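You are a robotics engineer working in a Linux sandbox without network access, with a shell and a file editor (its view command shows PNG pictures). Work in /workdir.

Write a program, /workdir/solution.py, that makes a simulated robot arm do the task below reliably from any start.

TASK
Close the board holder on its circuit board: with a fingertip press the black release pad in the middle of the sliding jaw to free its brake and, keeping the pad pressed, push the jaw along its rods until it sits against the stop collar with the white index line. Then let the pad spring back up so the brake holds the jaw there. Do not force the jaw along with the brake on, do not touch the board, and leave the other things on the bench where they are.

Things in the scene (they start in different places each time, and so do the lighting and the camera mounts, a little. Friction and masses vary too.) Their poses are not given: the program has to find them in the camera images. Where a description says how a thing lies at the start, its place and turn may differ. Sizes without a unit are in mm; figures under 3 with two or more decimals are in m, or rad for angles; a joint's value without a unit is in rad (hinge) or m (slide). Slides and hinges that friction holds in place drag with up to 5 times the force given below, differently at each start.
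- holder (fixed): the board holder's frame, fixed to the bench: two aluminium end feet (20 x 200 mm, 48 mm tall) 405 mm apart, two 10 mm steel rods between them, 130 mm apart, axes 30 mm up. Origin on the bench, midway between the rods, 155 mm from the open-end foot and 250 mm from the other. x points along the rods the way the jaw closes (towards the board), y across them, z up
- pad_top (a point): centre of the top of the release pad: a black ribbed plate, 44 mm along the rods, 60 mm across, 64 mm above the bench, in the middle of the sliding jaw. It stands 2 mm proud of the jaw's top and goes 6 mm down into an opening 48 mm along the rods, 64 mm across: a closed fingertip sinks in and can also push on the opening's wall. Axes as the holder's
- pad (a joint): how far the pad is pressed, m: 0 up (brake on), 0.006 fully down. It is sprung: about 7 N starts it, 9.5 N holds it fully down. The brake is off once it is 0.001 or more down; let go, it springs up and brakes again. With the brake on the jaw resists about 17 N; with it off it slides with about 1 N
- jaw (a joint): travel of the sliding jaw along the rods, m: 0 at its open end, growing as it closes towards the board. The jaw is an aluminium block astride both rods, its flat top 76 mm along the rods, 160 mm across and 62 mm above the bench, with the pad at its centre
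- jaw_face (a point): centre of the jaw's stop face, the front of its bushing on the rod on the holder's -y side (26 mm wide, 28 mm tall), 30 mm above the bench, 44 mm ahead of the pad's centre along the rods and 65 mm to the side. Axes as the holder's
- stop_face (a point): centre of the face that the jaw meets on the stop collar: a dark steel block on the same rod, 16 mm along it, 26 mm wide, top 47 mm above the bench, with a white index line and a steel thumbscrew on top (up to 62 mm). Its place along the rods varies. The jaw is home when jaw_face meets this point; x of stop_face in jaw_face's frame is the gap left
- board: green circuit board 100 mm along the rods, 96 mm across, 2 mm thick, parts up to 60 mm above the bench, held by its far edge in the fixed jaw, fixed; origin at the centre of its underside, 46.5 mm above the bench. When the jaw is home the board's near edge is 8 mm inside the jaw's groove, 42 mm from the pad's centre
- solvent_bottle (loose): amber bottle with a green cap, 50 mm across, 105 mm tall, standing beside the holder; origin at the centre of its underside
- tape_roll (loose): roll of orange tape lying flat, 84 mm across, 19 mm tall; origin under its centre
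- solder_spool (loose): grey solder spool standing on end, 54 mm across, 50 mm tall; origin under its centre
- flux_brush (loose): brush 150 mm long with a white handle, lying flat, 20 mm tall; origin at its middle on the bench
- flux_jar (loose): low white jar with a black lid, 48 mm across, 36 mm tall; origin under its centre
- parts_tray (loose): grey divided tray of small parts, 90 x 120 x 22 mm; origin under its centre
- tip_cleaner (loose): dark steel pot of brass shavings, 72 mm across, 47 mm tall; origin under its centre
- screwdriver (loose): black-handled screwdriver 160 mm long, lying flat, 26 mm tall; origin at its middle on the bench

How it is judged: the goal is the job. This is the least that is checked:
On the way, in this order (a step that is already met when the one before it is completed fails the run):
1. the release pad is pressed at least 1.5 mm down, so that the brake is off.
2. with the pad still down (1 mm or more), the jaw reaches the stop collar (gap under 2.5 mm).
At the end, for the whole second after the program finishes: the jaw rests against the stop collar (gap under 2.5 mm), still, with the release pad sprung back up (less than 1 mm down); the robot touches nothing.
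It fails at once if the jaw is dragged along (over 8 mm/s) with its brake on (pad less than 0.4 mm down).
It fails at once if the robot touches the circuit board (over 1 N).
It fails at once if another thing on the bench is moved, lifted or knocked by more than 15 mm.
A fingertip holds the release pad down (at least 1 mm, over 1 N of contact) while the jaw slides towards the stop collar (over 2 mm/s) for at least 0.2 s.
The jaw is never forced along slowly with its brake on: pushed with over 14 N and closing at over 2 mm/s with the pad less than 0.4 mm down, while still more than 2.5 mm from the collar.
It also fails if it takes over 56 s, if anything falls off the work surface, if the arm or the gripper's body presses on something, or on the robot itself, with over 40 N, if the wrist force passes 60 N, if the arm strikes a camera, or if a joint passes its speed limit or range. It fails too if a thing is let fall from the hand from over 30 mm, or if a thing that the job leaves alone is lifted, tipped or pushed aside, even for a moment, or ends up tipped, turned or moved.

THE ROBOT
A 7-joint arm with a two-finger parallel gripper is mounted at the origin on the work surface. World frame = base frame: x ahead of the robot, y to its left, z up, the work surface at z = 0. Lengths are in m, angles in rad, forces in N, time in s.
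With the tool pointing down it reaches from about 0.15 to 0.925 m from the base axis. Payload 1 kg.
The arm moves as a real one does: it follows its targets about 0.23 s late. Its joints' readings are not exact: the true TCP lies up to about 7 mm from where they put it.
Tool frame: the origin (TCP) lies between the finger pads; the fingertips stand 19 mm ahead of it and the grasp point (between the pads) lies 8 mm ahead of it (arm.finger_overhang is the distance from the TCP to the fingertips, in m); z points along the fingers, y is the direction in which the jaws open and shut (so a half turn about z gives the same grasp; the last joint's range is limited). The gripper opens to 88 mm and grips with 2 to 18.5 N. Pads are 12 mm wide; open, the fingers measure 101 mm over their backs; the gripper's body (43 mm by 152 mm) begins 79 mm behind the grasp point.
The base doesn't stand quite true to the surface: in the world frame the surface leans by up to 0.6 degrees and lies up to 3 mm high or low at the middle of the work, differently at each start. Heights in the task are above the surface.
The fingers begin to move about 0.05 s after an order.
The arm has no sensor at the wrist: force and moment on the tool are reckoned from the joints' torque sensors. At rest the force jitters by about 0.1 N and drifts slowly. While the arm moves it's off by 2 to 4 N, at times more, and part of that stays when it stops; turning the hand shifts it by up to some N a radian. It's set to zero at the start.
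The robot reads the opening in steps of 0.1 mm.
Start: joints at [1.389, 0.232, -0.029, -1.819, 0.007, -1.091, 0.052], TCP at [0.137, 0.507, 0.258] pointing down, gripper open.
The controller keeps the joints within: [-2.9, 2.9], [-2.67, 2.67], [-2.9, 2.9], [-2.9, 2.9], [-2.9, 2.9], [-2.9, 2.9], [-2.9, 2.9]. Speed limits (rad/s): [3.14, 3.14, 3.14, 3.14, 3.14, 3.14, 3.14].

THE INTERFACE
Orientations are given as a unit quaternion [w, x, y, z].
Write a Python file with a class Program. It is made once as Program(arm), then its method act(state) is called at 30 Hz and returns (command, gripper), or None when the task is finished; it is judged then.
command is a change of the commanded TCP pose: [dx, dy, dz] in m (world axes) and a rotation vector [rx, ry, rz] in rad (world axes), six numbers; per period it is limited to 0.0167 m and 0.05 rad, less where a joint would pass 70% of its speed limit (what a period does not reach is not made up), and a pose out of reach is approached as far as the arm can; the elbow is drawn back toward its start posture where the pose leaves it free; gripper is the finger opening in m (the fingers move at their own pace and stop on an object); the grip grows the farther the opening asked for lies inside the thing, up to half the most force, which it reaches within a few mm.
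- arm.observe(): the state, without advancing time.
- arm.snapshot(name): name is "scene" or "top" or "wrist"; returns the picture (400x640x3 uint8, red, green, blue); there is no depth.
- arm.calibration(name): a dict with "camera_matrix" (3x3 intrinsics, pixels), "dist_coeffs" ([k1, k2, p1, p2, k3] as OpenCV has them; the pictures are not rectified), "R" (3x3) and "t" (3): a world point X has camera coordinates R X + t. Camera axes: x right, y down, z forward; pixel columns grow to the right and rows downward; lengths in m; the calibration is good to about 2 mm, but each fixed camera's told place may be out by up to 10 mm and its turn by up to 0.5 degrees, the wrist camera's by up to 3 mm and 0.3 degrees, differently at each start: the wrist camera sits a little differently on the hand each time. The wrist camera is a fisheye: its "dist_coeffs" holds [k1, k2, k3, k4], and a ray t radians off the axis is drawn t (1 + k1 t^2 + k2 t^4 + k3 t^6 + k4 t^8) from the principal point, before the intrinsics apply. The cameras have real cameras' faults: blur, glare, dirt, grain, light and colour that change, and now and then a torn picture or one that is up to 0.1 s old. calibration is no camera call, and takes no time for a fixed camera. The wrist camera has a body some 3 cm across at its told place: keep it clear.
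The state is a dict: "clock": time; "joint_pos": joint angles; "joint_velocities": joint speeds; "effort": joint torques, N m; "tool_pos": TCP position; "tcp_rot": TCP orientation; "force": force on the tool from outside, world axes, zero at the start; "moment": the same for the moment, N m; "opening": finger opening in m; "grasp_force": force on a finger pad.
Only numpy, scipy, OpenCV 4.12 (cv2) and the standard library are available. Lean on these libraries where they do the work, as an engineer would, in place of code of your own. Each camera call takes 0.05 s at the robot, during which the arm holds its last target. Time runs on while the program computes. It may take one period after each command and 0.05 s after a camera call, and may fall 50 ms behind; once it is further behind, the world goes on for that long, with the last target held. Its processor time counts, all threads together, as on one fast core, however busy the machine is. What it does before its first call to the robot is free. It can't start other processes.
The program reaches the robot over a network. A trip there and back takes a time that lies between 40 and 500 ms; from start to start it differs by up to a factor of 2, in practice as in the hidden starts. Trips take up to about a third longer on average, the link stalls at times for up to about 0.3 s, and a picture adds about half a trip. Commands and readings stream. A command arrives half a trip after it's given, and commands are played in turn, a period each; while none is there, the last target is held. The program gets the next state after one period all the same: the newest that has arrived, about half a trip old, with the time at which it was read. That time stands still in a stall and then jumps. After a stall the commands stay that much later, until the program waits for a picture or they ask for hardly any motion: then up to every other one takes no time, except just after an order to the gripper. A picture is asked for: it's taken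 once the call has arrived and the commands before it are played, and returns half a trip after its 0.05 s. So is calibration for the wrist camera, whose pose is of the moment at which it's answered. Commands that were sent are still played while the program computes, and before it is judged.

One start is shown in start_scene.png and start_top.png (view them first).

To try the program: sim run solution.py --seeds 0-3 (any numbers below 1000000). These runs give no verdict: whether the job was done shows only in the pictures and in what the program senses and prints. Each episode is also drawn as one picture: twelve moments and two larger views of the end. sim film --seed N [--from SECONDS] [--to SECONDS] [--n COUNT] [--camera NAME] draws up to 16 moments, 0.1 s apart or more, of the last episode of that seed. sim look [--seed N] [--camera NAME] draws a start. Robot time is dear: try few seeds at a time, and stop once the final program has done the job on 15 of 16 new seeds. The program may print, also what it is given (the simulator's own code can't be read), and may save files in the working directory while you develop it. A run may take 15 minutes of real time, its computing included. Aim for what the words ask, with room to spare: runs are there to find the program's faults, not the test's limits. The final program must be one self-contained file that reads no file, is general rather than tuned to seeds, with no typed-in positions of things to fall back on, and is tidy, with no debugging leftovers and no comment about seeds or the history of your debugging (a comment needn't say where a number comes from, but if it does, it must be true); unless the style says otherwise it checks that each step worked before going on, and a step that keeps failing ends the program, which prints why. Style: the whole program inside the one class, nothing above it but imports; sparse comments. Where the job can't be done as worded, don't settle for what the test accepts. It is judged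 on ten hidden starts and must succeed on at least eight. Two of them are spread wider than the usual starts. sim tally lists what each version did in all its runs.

View /workdir/start_scene.png

View /workdir/start_top.png

```bash
cd /workdir; ls -la; sim --help; sim run --help; sim look --help; sim film --help; nproc; python3 -c "import cv2,scipy,numpy;print(cv2.__version__,scipy.__version__,numpy.__version__)"
```

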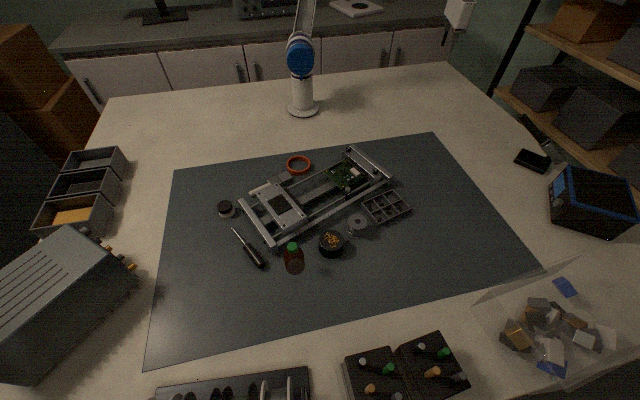

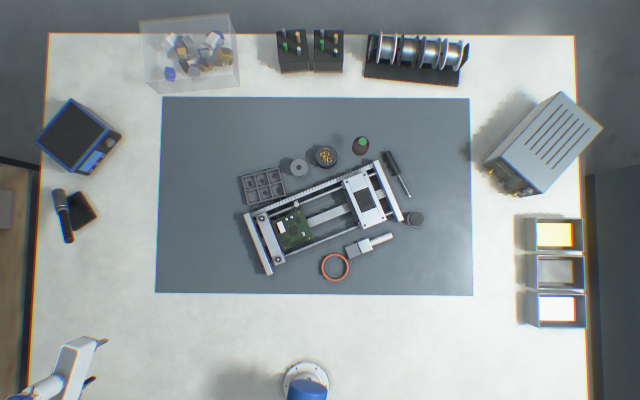

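```text
total 808
drwxr-xr-x  3 agent agent   4096 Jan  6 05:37 .
drwxr-xr-x 23 root  root    4096 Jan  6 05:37 ..
drwxr-xr-x  2 agent agent   4096 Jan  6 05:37 pics
-rw-r--r--  1 agent agent 494906 Jan  1  1970 start_scene.png
-rw-r--r--  1 agent agent 317273 Jan  1  1970 start_top.png
usage: sim [-h] {run,look,film,tally} ...

positional arguments:
  {run,look,film,tally}

options:
  -h, --help            show this help message and exit
usage: sim run [-h] [--seeds SEEDS] [--film] program

positional arguments:
  program

options:
  -h, --help     show this help message and exit
  --seeds SEEDS
  --film
usage: sim look [-h] [--seed SEED] [--camera CAMERA]

options:
  -h, --help       show this help message and exit
  --seed SEED
  --camera CAMERA
usage: sim film [-h] [--seed SEED] [--from START] [--to STOP] [--n N]
                [--camera CAMERA]

options:
  -h, --help       show this help message and exit
  --seed SEED
  --from START
  --to STOP
  --n N
  --camera CAMERA
4
4.12.0 1.16.1 2.3.5
```

```bash
cd /workdir; for s in 0 1 2 3 4 5; do sim look --seed $s --camera top; done; sim look --seed 0 --camera wrist; sim look --seed 0; ls pics; python3 -c "
import cv2
a=cv2.imread('start_top.png')[130:300,220:440];b=cv2.imread('start_scene.png')[125:295,210:430]
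import numpy as np
cv2.imwrite('z.png',cv2.resize(np.vstack([a,b]),None,fx=4,fy=4,interpolation=cv2.INTER_CUBIC))"
```

View /workdir/z.png

```text
picture: /workdir/pics/look_1.png
picture: /workdir/pics/look_2.png
picture: /workdir/pics/look_3.png
picture: /workdir/pics/look_4.png
picture: /workdir/pics/look_5.png
picture: /workdir/pics/look_6.png
picture: /workdir/pics/look_7.png
picture: /workdir/pics/look_8.png
look_1.png
look_2.png
look_3.png
look_4.png
look_5.png
look_6.png
look_7.png
look_8.png
```

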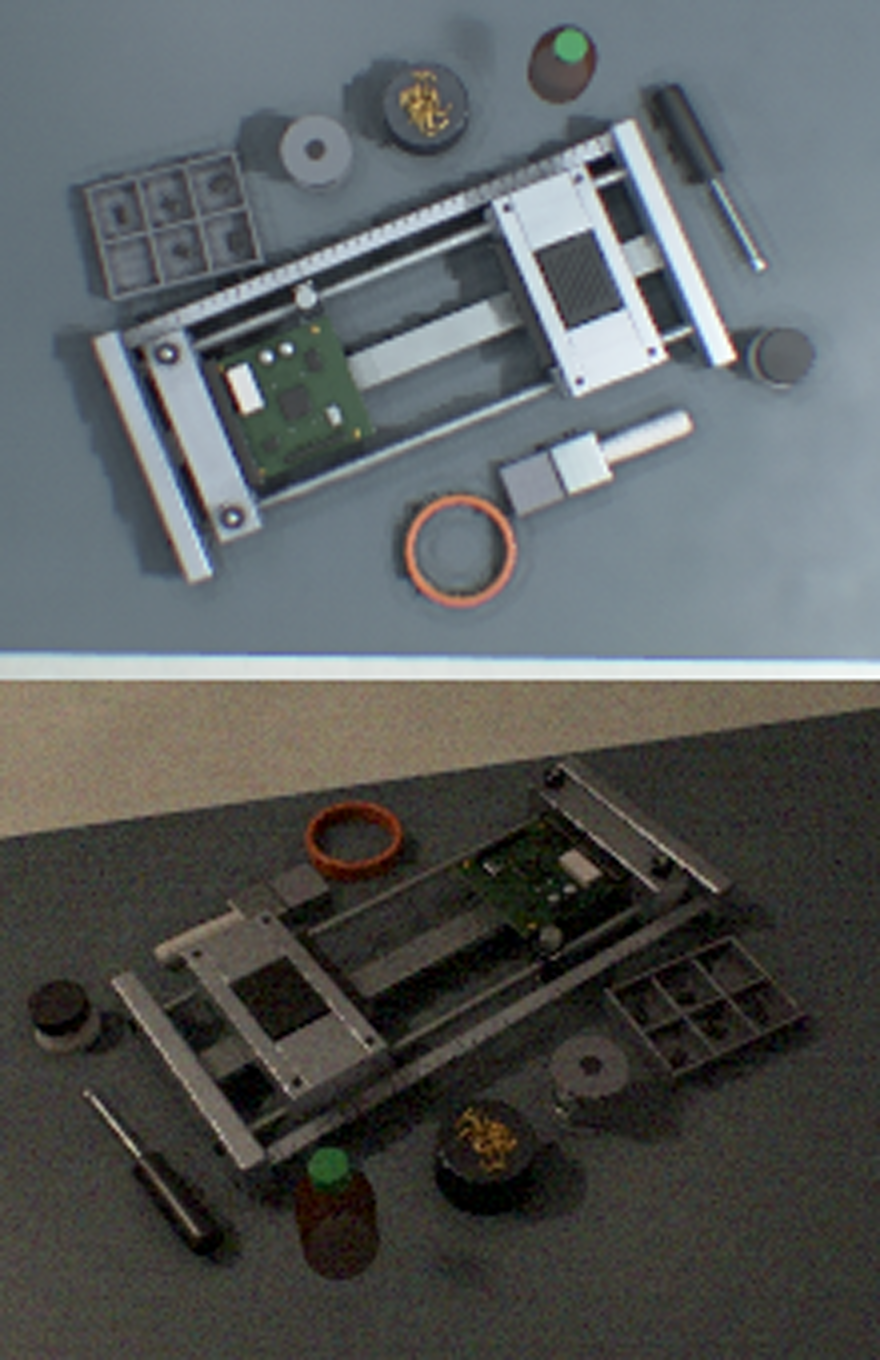

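```bash
cd /workdir; python3 -c "
import cv2,numpy as np
im=[cv2.imread(f'pics/look_{i}.png') for i in range(1,9)]
print([i.shape for i in im])
im=[cv2.resize(i,(640,400)) for i in im]
cv2.imwrite('z.png',np.vstack([np.hstack(im[i:i+2]) for i in range(0,8,2)]))"
```

View /workdir/z.png

```text
[(400, 640, 3), (400, 640, 3), (400, 640, 3), (400, 640, 3), (400, 640, 3), (400, 640, 3), (400, 640, 3), (400, 640, 3)]
```

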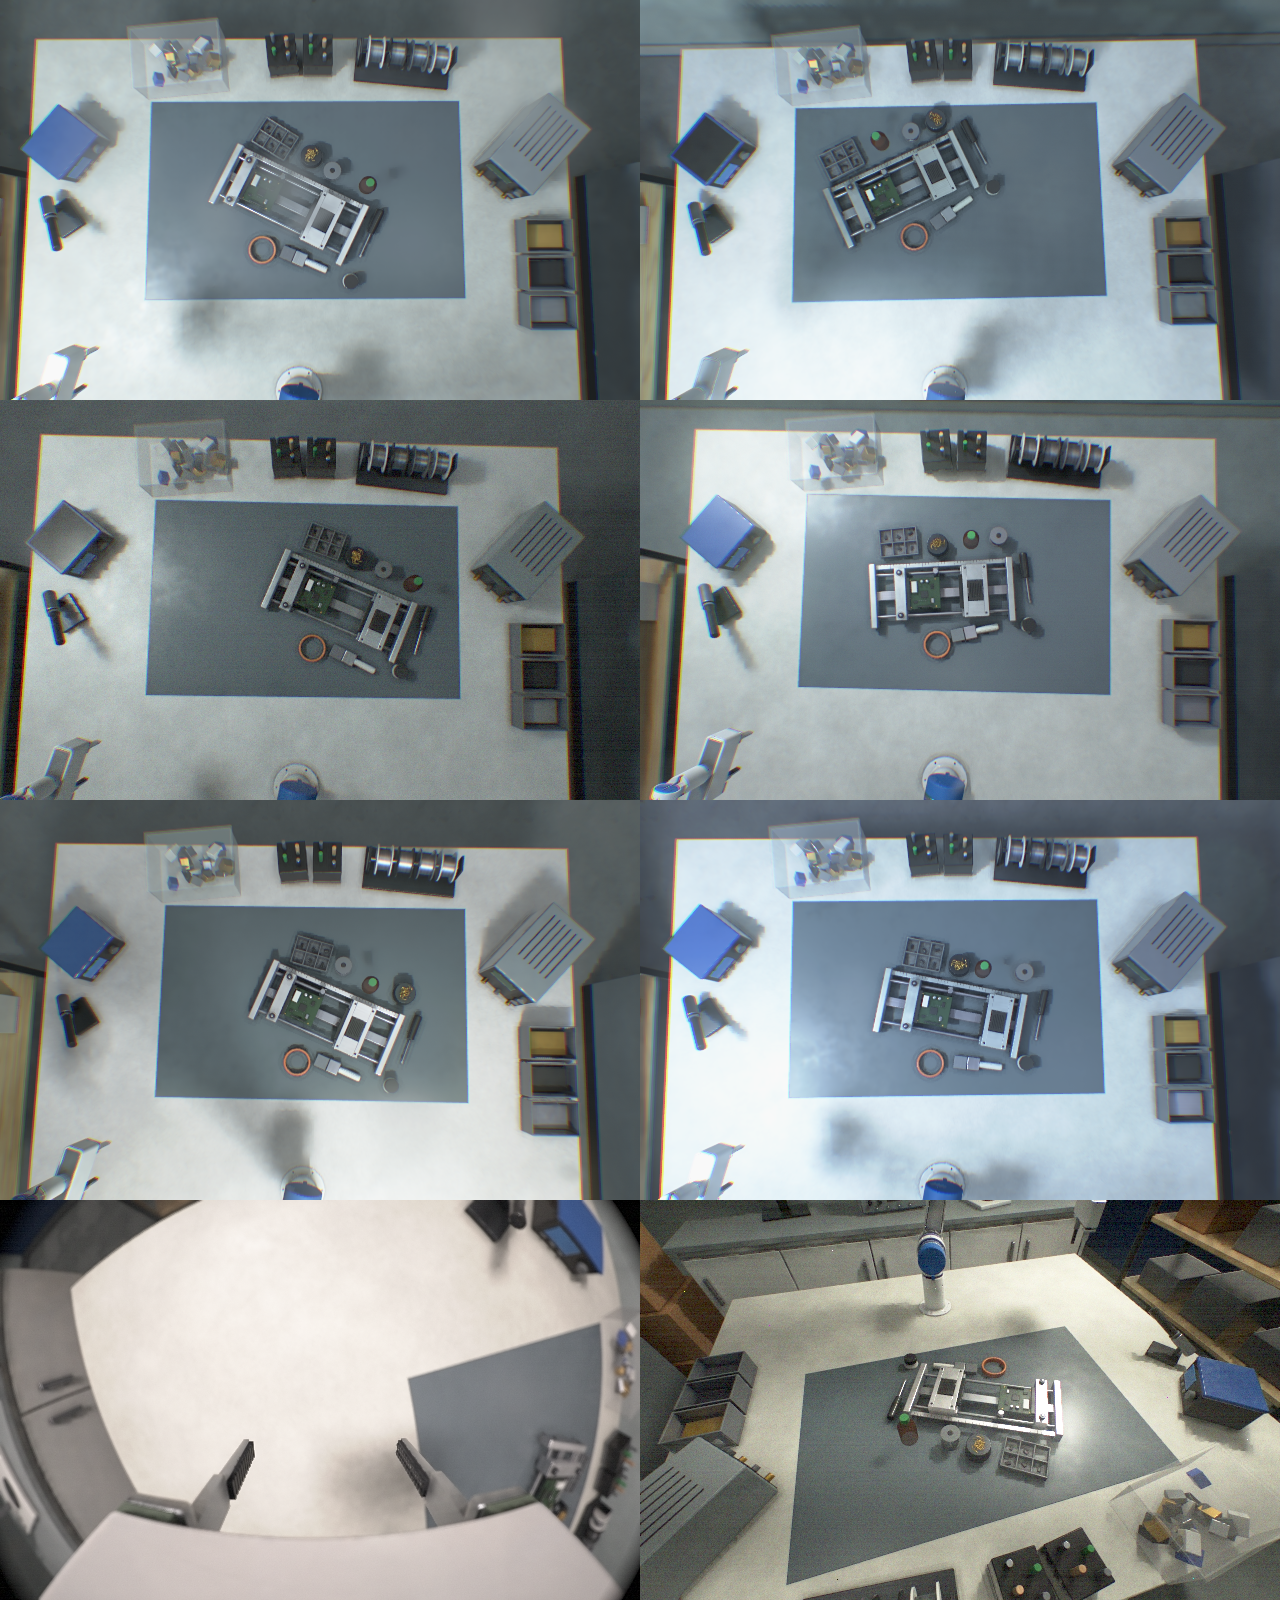

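```bash
cd /workdir; mkdir -p data; cat > probe.py <<'E'
import numpy as np, pickle, time, os
class Program:
    def __init__(s, arm):
        s.arm=arm
    def act(s, st):
        a=s.arm; d={'st':st}
        for n in ('top','scene','wrist'):
            d[n]=a.snapshot(n); d[n+'_c']=a.calibration(n)
            print(n,a.observe()['clock'])
        k=len([f for f in os.listdir('/workdir/data') if f.startswith('p')])
        pickle.dump(d,open(f'/workdir/data/p{k}_{time.time_ns()}.pkl','wb'))
        if k==0:
            print(st,[x for x in dir(a) if x[0]!='_'],a.finger_overhang)
            for n in ('top','scene','wrist'): print(d[n+'_c'])
        return None
E
sim run probe.py --seeds 0-3; ls data
```

```text
seed 0: ran (2.02 s)
  peaks (forces smoothed over 0.04 s; joint_speed as a share of its limit): {'wrist_N': 0.01, 'joint_speed': 0.0}
  printed:
    top 0.15
    scene 0.3833
    wrist 0.6667
    {'clock': 0.0, 'joint_pos': array([ 1.38949065,  0.23215947, -0.02861034, -1.81944044,  0.00759197,
           -1.09090621,  0.0521181 ]), 'joint_velocities': array([-0.0010446 , -0.00038026, -0.00066697,  0.0002346 ,  0.00095174,
            0.00234888,  0.00012022]), 'effort': array([ -0.04591781, -10.91773898,  -0.36663728,   6.61697404,
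            -0.22585178,   0.0249802 ,   0.04018715]), 'tool_pos': array([0.13730107, 0.50670748, 0.25713673]), 'tcp_rot': array([ 2.05645259e-04,  7.94258865e-01,  6.07579365e-01, -3.57159559e-04]), 'force': array([0., 0., 0.]), 'moment': array([-0.00342416, -0.00221487, -0.00515048]), 'grasp_force': 0.0, 'opening': 0.088088} ['IKError', 'calibration', 'finger_overhang', 'observe', 'snapshot'] 0.019
    {'camera_matrix': array([[426.07 ,   0.   , 319.585],
           [  0.   , 426.07 , 199.695],
           [  0.   ,   0.   ,   1.   ]]), 'dist_coeffs': array([0., 0., 0., 0., 0.]), 'R': array([[-0.01019321, -0.99993941, -0.00415745],
           [-0.99639442,  0.01050711, -0.08418886],
           [ 0.08422744,  0.00328431, -0.99644114]]), 't': array([-0.05778532,  0.5789056 ,  1.28932472])}
    {'camera_matrix': array([[276.81481481,   0.        , 319.5       ],
           [  0.        , 276.81481481, 199.5       ],
           [  0.        ,   0.        ,   1.        ]]), 'dist_coeffs': array([ 0.001 , -0.0002,  0.    ,  0.    ,  0.    ]), 'R': array([[ 0.27694761,  0.96081502,  0.01159855],
           [ 0.74660031, -0.20757187, -0.63206162],
           [-0.60488677,  0.18370744, -0.77483132]]), 't': array([-0.10713766, -0.38487801,  1.19794155])}
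    {'camera_matrix': array([[265.145,   0.   , 315.96 ],
           [  0.   , 265.475, 198.75 ],
           [  0.   ,   0.   ,   1.   ]]), 'dist_coeffs': array([-1.84e-02, -1.22e-03, -1.33e-03,  4.00e-05]), 'R': array([[ 9.65267465e-01, -2.61263426e-01,  3.78186487e-04],
           [-2.52398586e-01, -9.32139472e-01,  2.59636204e-01],
           [-6.74809217e-02, -2.50713834e-01, -9.65706425e-01]]), 't': array([0.00368916, 0.47351791, 0.52564527])}
seed 1: ran (2.13 s)
  peaks (forces smoothed over 0.04 s; joint_speed as a share of its limit): {'wrist_N': 0.01, 'joint_speed': 0.0}
  printed:
    top 0.1667
    scene 0.4
    wrist 0.7667
seed 2: ran (2.39 s)
  peaks (forces smoothed over 0.04 s; joint_speed as a share of its limit): {'wrist_N': 0.01, 'joint_speed': 0.0}
  printed:
    top 0.25
    scene 0.5333
    wrist 1.0
seed 3: ran (2.34 s)
  peaks (forces smoothed over 0.04 s; joint_speed as a share of its limit): {'wrist_N': 0.01, 'joint_speed': 0.0}
  printed:
    top 0.2167
    scene 0.5
    wrist 0.9667
4 run
p0_1799213909190534192.pkl
p1_1799213909259642861.pkl
p2_1799213909345214352.pkl
p3_1799213909613600554.pkl
```

```bash
cd /workdir; cat > v1.py <<'E'
import pickle,glob,numpy as np,cv2
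from scipy.spatial.transform import Rotation as Ro
np.set_printoptions(precision=4,suppress=True)
out=[]
for f in sorted(glob.glob('data/p*')):
    d=pickle.load(open(f,'rb'))
    for n in ('top','scene','wrist'):
        c=d[n+'_c'];print(n,-c['R'].T@c['t'])
    q=d['st']['tcp_rot'];R=Ro.from_quat(np.roll(q,-1)).as_matrix()
    print(R.T@(-c['R'].T@c['t']-d['st']['tool_pos']),'\n',R.T@c['R'].T)
    c=d['top_c']
    X,Y=np.meshgrid(np.arange(.85,.25,-.001),np.arange(.45,-.3,-.001),indexing='ij')
    P=np.stack([X,Y,X*0+.055],-1)@c['R'].T+c['t'];u=P@c['camera_matrix'].T;u=(u[...,:2]/u[...,2:]).astype('f4')
    out.append(cv2.remap(d['top'],u,None,cv2.INTER_CUBIC)[...,::-1])
print(R)
cv2.imwrite('z.png',np.vstack([np.hstack(out[:2]),np.hstack(out[2:])]))
E
python3 v1.py
```

View /workdir/z.png

```text
top [ 0.4676 -0.0681  1.3332]
scene [ 1.0416 -0.197   0.6862]
wrist [0.1514 0.5741 0.3847]
[ 0.0687 -0.004  -0.1276] 
 [[ 0.0004 -0.9659 -0.2588]
 [ 1.      0.0003  0.0006]
 [-0.0005 -0.2588  0.9659]]
top [ 0.459 -0.054  1.355]
scene [ 1.0534 -0.2003  0.6699]
wrist [0.1514 0.5741 0.3847]
[ 0.0687 -0.004  -0.1276] 
 [[ 0.0004 -0.9659 -0.2589]
 [ 1.      0.0003  0.0006]
 [-0.0005 -0.2589  0.9659]]
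top [ 0.4575 -0.043   1.3576]
scene [ 1.0584 -0.1884  0.6655]
wrist [0.1514 0.5742 0.3847]
[ 0.0687 -0.004  -0.1276] 
 [[ 0.0004 -0.9659 -0.2589]
 [ 1.      0.0003  0.0006]
 [-0.0005 -0.2589  0.9659]]
top [ 0.4561 -0.0479  1.3493]
scene [ 1.0513 -0.2131  0.6381]
wrist [0.1514 0.574  0.3851]
[ 0.0687 -0.004  -0.1276] 
 [[ 0.0004 -0.9659 -0.2588]
 [ 1.      0.0003  0.0006]
 [-0.0005 -0.2588  0.9659]]
[[ 0.2617  0.9652 -0.0002]
 [ 0.9652 -0.2617 -0.0003]
 [-0.0003 -0.0002 -1.    ]]
```

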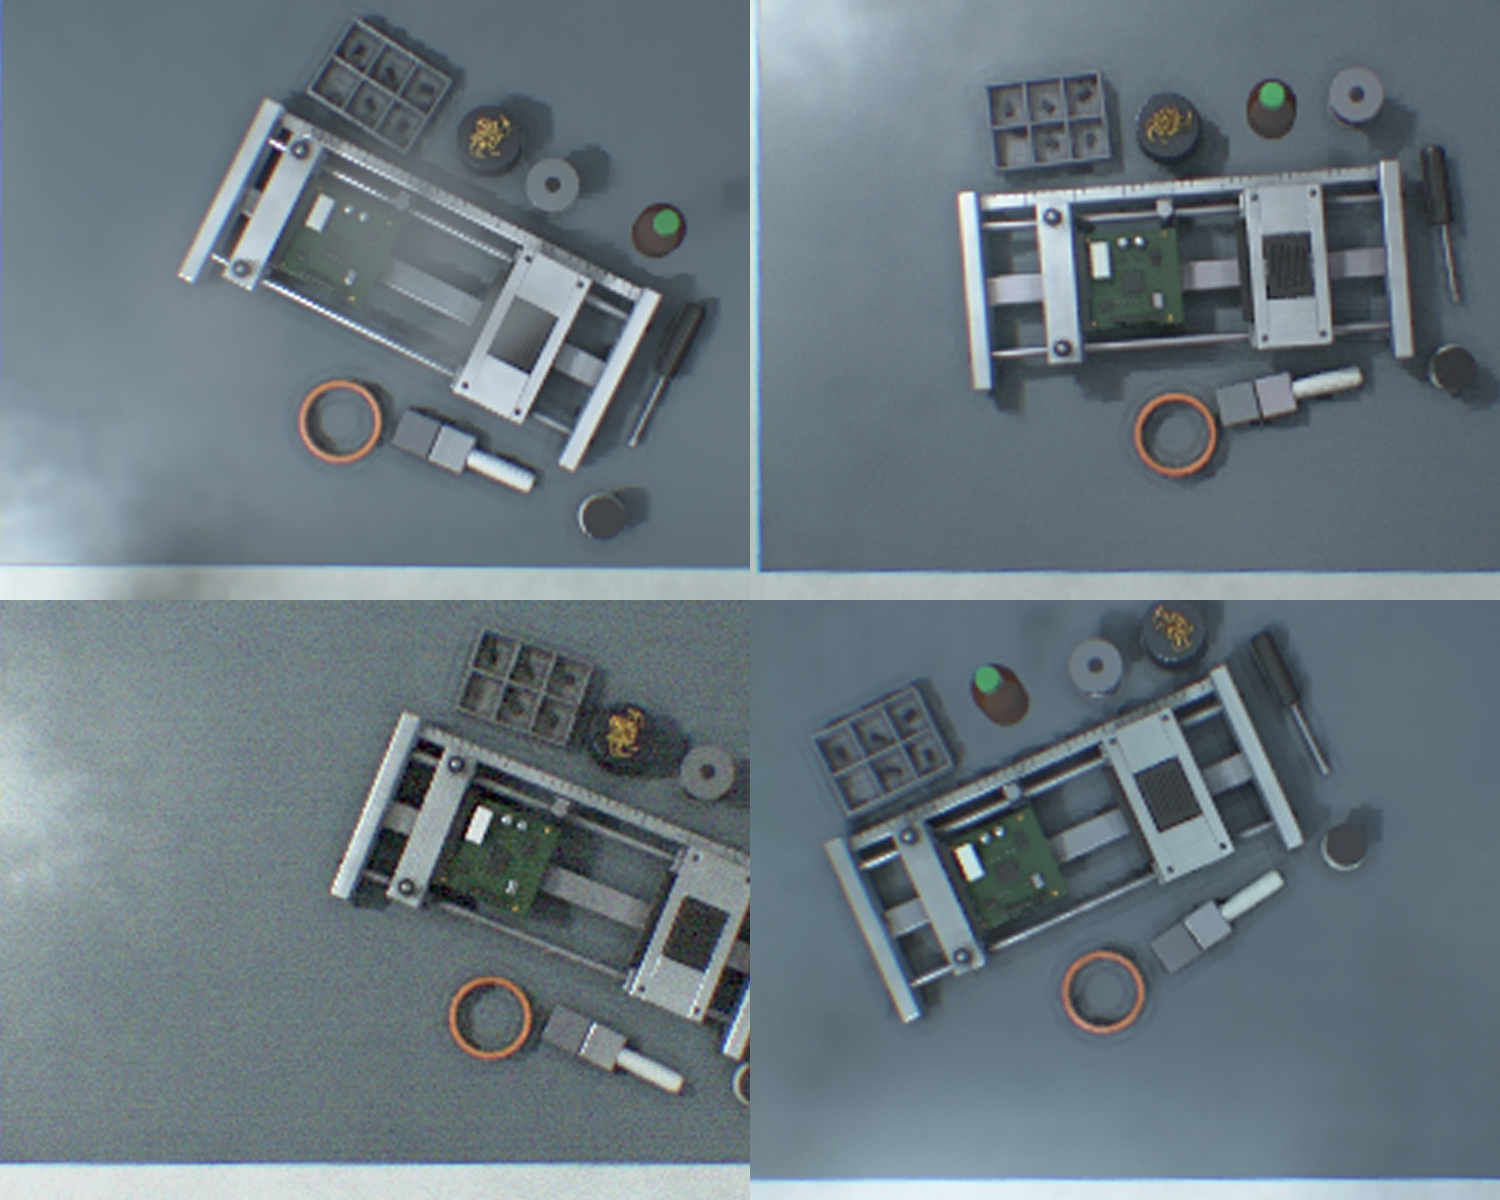

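```bash
cd /workdir; for s in 6 7 8 9 10 11 12 13 14 15 16 17; do sim look --seed $s --camera top >/dev/null; done; ls pics
cat > coarse.py <<'E'
import numpy as np,cv2
class C:
    @staticmethod
    def project(cam, pts):
        p = pts @ cam["R"].T + cam["t"]
        k, K = cam["dist_coeffs"], cam["camera_matrix"]
        if len(k) == 4:
            uv = cv2.fisheye.projectPoints(p.reshape(-1, 1, 3), np.zeros(3), np.zeros(3), K, k)[0]
        else:
            uv = cv2.projectPoints(p.reshape(-1, 1, 3), np.zeros(3), np.zeros(3), K, k)[0]
        return uv.reshape(pts.shape[:-1] + (2,))

    def find_holder(self, img, cam):
        px, n = 0.004, 300
        centre = np.array([0.5, 0.0])
        g = (np.arange(n) - (n - 1) / 2) * px
        x, y = np.meshgrid(g + centre[0], g + centre[1])
        uv = self.project(cam, np.dstack([x, y, np.full_like(x, 0.055)])).astype("f4")
        flat = np.log(cv2.remap(cv2.GaussianBlur(img, (0, 0), 0.6), uv, None, cv2.INTER_LINEAR, borderMode=cv2.BORDER_REPLICATE).astype("f4") + 20)
        maps = np.dstack([flat.mean(2), flat[..., 1] - (flat[..., 0] + flat[..., 2]) / 2])
        def box(a, w, h): return cv2.blur(a, (int(w / px) | 1, int(h / px) | 1))
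        def at(a, dx, dy=0.0): return np.roll(a, (-round(dy / px), -round(dx / px)), (0, 1))
        best=[]
        for deg in range(0, 180, 2):
            M = cv2.getRotationMatrix2D(((n - 1) / 2,) * 2, deg, 1)
            grey, green = cv2.split(cv2.warpAffine(maps, M, (n, n), borderMode=cv2.BORDER_REPLICATE))
            b = box(grey, 0.012, 0.06)
            ridge = np.clip(b - np.maximum(at(b, -0.02), at(b, 0.02)), -0.1, 0.4)
            foot = (at(ridge, 0, -0.068) + ridge + at(ridge, 0, 0.068)) / 3
            b = box(grey, 0.036, 0.028)
            plate = np.minimum(at(b, 0, -0.056), at(b, 0, 0.056))
            jaw = np.clip(plate - box(grey, 0.036, 0.052), -0.1, 0.8)
            b = box(green, 0.076, 0.076)
            board = np.clip(3 * (b - np.maximum(at(b, 0, -0.1), at(b, 0, 0.1))), -0.1, 0.4)
            feet = at(foot, -0.2125) + at(foot, 0.2125)
            near_jaw = cv2.dilate(jaw, np.ones((1, 61), "u1"))
            near_board = cv2.dilate(board, np.ones((1, 41), "u1"))
            for s in (1, -1):
                total = feet + 0.5*at(near_jaw, -0.05 * s) + at(near_board, 0.07 * s)
                r, c = np.unravel_index(total.argmax(), total.shape)
                cols = np.clip(c + s * np.arange(-45, 46), 0, n - 1)
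                best.append((total[r, c], np.radians(deg), s, g[c], g[r], jaw[r, cols], board[r, cols], feet[r,c]))
        best.sort(key=lambda b:-b[0])
        score, a, s, u, v, jaw, board, feet = best[0]
        second=max(b[0] for b in best if abs(np.sin(b[1]-a))>0.2 or np.cos(b[1]-a)*b[2]*s<0)
        mid = centre + np.array([[np.cos(a), -np.sin(a)], [np.sin(a), np.cos(a)]]) @ [u, v]
        yaw = a if s > 0 else a - np.pi
        return mid, yaw, (jaw.argmax() - 45) * px, (board.argmax() - 45) * px, (score, second,feet,jaw.max(),board.max())
if __name__=='__main__':
    import pickle,glob,time
    np.set_printoptions(precision=3,suppress=True)
    cam=pickle.load(open(sorted(glob.glob('data/p*'))[1],'rb'))['top_c']
    out=[]
    for f in ['start_top.png']+[f'pics/look_{i}.png' for i in list(range(1,7))+list(range(9,21))]:
        im=cv2.imread(f)[...,::-1].copy();t=time.process_time()
        mid,yaw,j,b,sc=C().find_holder(im,cam)
        print(f,mid,round(np.degrees(yaw)),round(j,3),round(b,3),np.array(sc),round(time.process_time()-t,2))
        big=cv2.resize(im,None,fx=1.5,fy=1.5)
        for s in(-.2125,.2125,j,b):
            p=C.project(cam,np.r_[mid+s*np.array([np.cos(yaw),np.sin(yaw)]),.055][None])[0]*1.5
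            cv2.circle(big,tuple(int(v) for v in p),3,(255,0,0) if s!=b else (255,255,0),-1)
        out.append(big[140:460,240:680,::-1])
    out.append(out[0]*0)
    cv2.imwrite('z.png',np.vstack([np.hstack(out[i:i+4]) for i in range(0,20,4)]))
E
python3 coarse.py
```

View /workdir/z.png

```text
look_1.png
look_10.png
look_11.png
look_12.png
look_13.png
look_14.png
look_15.png
look_16.png
look_17.png
look_18.png
look_19.png
look_2.png
look_20.png
look_3.png
look_4.png
look_5.png
look_6.png
look_7.png
look_8.png
look_9.png
start_top.png [ 0.498 -0.055] 112 -0.14 0.088 [1.535 1.018 0.798 0.8   0.337] 0.26
pics/look_1.png [0.538 0.055] 64 -0.124 0.092 [1.168 0.896 0.771 0.6   0.097] 0.17
pics/look_2.png [0.586 0.138] 116 -0.112 0.056 [1.453 0.982 0.701 0.767 0.369] 0.17
pics/look_3.png [ 0.538 -0.101] 70 -0.132 0.068 [1.562 1.059 0.799 0.8   0.363] 0.17
pics/look_4.png [0.569 0.015] 94 -0.104 0.04 [1.53  1.179 0.8   0.8   0.33 ] 0.17
pics/look_5.png [ 0.501 -0.062] 70 -0.1 0.068 [1.545 1.142 0.8   0.8   0.345] 0.17
pics/look_6.png [ 0.512 -0.012] 80 -0.148 0.04 [1.512 1.028 0.8   0.8   0.312] 0.17
pics/look_9.png [0.615 0.078] 84 -0.116 0.088 [1.481 0.866 0.741 0.8   0.34 ] 0.17
pics/look_10.png [0.612 0.011] 76 -0.112 0.048 [1.512 1.177 0.8   0.8   0.312] 0.17
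pics/look_11.png [0.473 0.161] 106 -0.152 0.08 [1.52  0.911 0.8   0.8   0.32 ] 0.17
pics/look_12.png [ 0.475 -0.019] 108 -0.148 0.072 [1.17  0.67  0.532 0.688 0.294] 0.17
pics/look_13.png [ 0.599 -0.038] 72 -0.128 0.064 [1.553 1.03  0.8   0.8   0.353] 0.17
pics/look_14.png [0.61  0.045] 66 -0.088 0.044 [1.03  0.872 0.55  0.536 0.212] 0.17
pics/look_15.png [0.579 0.071] 104 -0.14 0.068 [1.517 1.058 0.8   0.8   0.317] 0.17
pics/look_16.png [0.485 0.132] 78 -0.092 0.04 [1.14  0.994 0.712 0.663 0.096] 0.17
pics/look_17.png [ 0.608 -0.069] 110 -0.12 0.072 [1.492 0.947 0.8   0.8   0.292] 0.17
pics/look_18.png [0.608 0.049] 68 -0.128 0.064 [1.481 0.936 0.8   0.8   0.281] 0.17
pics/look_19.png [ 0.569 -0.137] 88 -0.148 0.072 [1.532 1.057 0.8   0.8   0.332] 0.17
pics/look_20.png [ 0.455 -0.138] 84 -0.112 0.048 [1.549 1.109 0.8   0.8   0.349] 0.18
```

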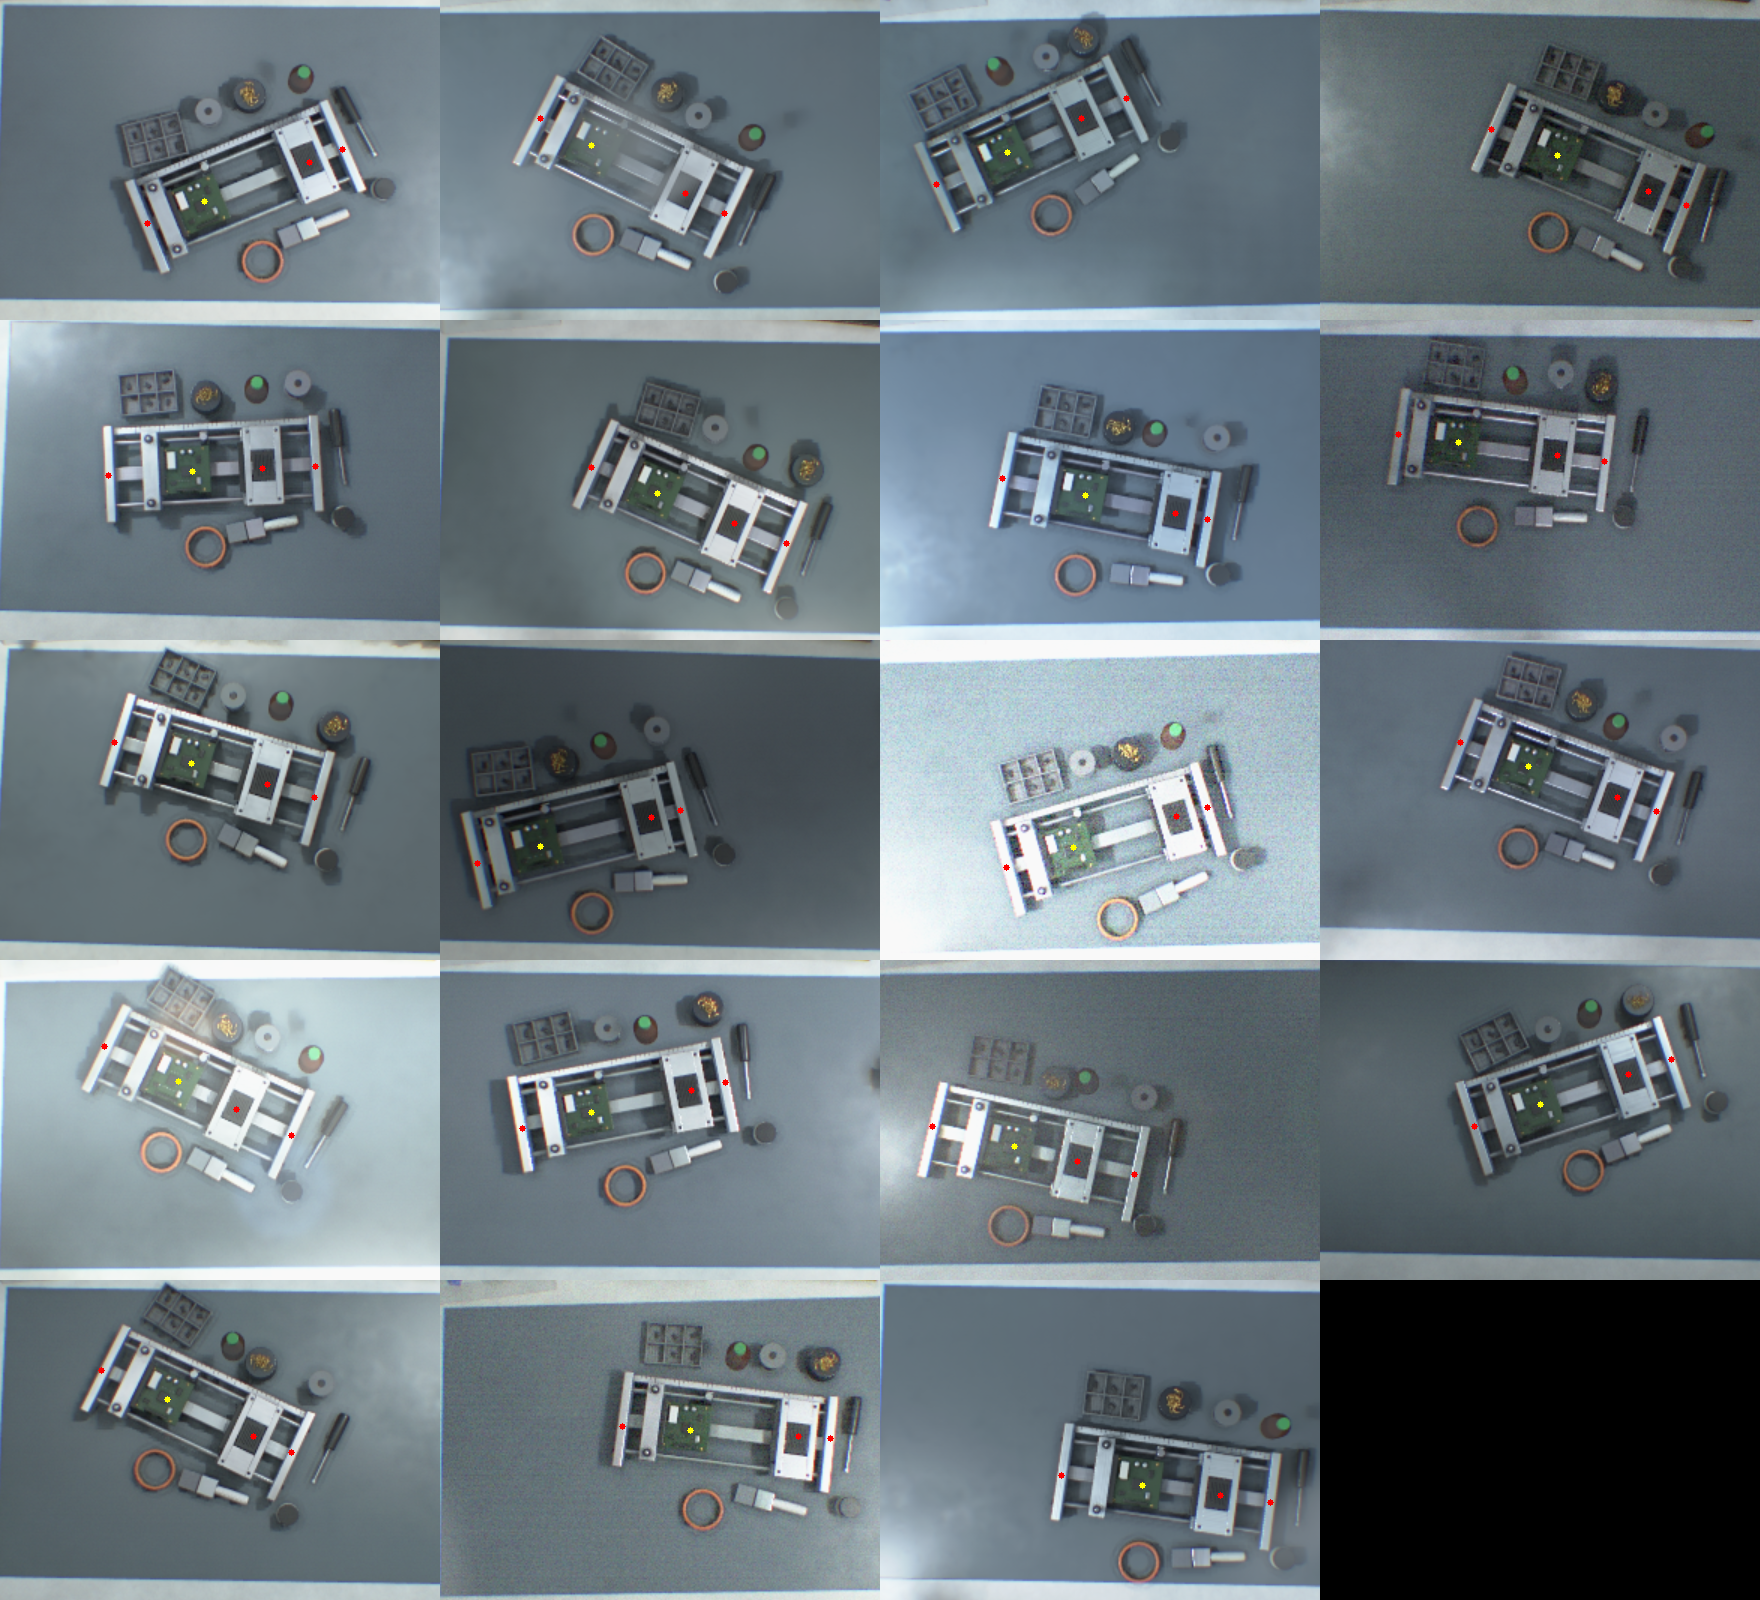

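```bash
cd /workdir; sed -i 's/np.clip(plate - box(grey, 0.036, 0.052), -0.1, 0.8)/0.8*np.tanh((plate - box(grey, 0.044, 0.06))\/0.8)/; s/np.clip(b - np.maximum(at(b, -0.02), at(b, 0.02)), -0.1, 0.4)/0.4*np.tanh((b - np.maximum(at(b, -0.02), at(b, 0.02)))\/0.4)/' coarse.py
python3 - <<'E'
src=open('coarse.py').read().split("if __name__")[0]
open('probe2.py','w').write(src+'''
import pickle,time
from scipy.spatial.transform import Rotation as Ro
class Program(C):
    def __init__(s,arm):
        s.arm=arm; s.g=None; s.log=[]; s.pics=[]; s.tag=''
    def act(s,st):
        s.st=st
        if s.g is None:
            s.p=st['tool_pos'].copy(); s.R=Ro.from_quat(np.roll(st['tcp_rot'],-1)); s.g=s.run()
        c=next(s.g,None)
        s.log.append((s.tag,s.p.copy(),st))
        if c is None:
            pickle.dump((s.log,s.pics,s.res),open(f'/workdir/data/w{time.time_ns()}.pkl','wb')); return None
        return c,0.0
    def step(s,p,R=None):
        R=s.R if R is None else R
        c=np.r_[p-s.p,(R*s.R.inv()).as_rotvec()]; s.p=p.copy(); s.R=R; return c
    def move(s,p,R=None,v=.2):
        p0,R0=s.p.copy(),s.R; w=np.zeros(3) if R is None else (R*R0.inv()).as_rotvec()
        n=int(max(np.linalg.norm(p-p0)/v*1.5,np.linalg.norm(w)/.6,.4)*30)
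        for i in range(1,n+1):
            t=i/n;t=t*t*(3-2*t)
            yield s.step(p0+(p-p0)*t,Ro.from_rotvec(w*t)*R0)
    def wait(s,t):
        for i in range(int(t*30)): yield np.zeros(6)
    def pic(s):
        s.pics.append((s.arm.snapshot('wrist'),s.arm.calibration('wrist'),s.arm.observe()))
    def run(s):
        mid,yaw,j,b,sc=s.res=s.find_holder(s.arm.snapshot('top'),s.arm.calibration('top'))
        print(s.res)
        ax=np.array([np.cos(yaw),np.sin(yaw),0]); pad=np.r_[mid,0]+j*ax; Z=np.array([0,0,1.])
        R=Ro.from_euler('z',yaw)*Ro.from_euler('x',np.pi)
        s.tag='go'
        yield from s.move(pad-.03*ax+.17*Z,R); yield from s.wait(.8); s.pic()
        yield from s.move(pad-.04*ax+.11*Z,R); yield from s.wait(.8); s.pic()
        yield from s.move(pad+.105*Z,R); yield from s.wait(.8); s.pic()
        f0=s.st['force'].copy(); s.tag='down'
        while s.p[2]>.06 and s.st['force'][2]-f0[2]<14: yield s.step(s.p-Z*.006/30)
        s.tag='hold'; yield from s.wait(1); s.pic()
        s.tag='slide'; f1=s.st['force'].copy(); p0=s.p.copy()
        while (s.p-p0)@ax<b-j-.092+.02 and (s.st['force']-f0)@ax>-13: yield s.step(s.p+ax*.015/30)
        s.tag='hold2'; yield from s.wait(1); s.pic()
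        s.tag='up'; yield from s.move(s.p+.03*Z,v=.03); yield from s.wait(.8); s.pic()
        yield from s.move(s.p-.04*ax+.02*Z); yield from s.wait(.8); s.pic()
''')
E
sim run probe2.py --seeds 1-2; ls data pics
```

```text
seed 1: ran (31.53 s, 0.23 s of it while the program computed)
  peaks (forces smoothed over 0.04 s; joint_speed as a share of its limit): {'wrist_N': 27.3, 'joint_speed': 0.2}
  printed:
    (array([0.6073336 , 0.13754817]), np.float64(1.9896753472735358), np.float64(-0.116), np.float64(0.052000000000000005), (np.float32(1.2675362), np.float32(0.8843671), np.float32(0.60516745), np.float32(0.58321434), np.float32(0.37076145)))
seed 2: ran (35.82 s, 0.22 s of it while the program computed)
  peaks (forces smoothed over 0.04 s; joint_speed as a share of its limit): {'wrist_N': 35.12, 'joint_speed': 0.2}
  printed:
    (array([ 0.56606532, -0.11944611]), np.float64(1.1868238913561442), np.float64(-0.136), np.float64(0.068), (np.float32(1.3848842), np.float32(0.9088159), np.float32(0.7125679), np.float32(0.59910315), np.float32(0.3727647)))
seed 1 drawn, picture: /workdir/pics/film_6_1.png
seed 2 drawn, picture: /workdir/pics/film_6_2.png
2 run
data:
p0_1799213909190534192.pkl
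p1_1799213909259642861.pkl
p2_1799213909345214352.pkl
p3_1799213909613600554.pkl
w1799214018453492192.pkl
w1799214022793146846.pkl

pics:
film_6_1.png
film_6_2.png
look_1.png
look_10.png
look_11.png
look_12.png
look_13.png
look_14.png
look_15.png
look_16.png
look_17.png
look_18.png
look_19.png
look_2.png
look_20.png
look_3.png
look_4.png
look_5.png
look_6.png
look_7.png
look_8.png
look_9.png
```

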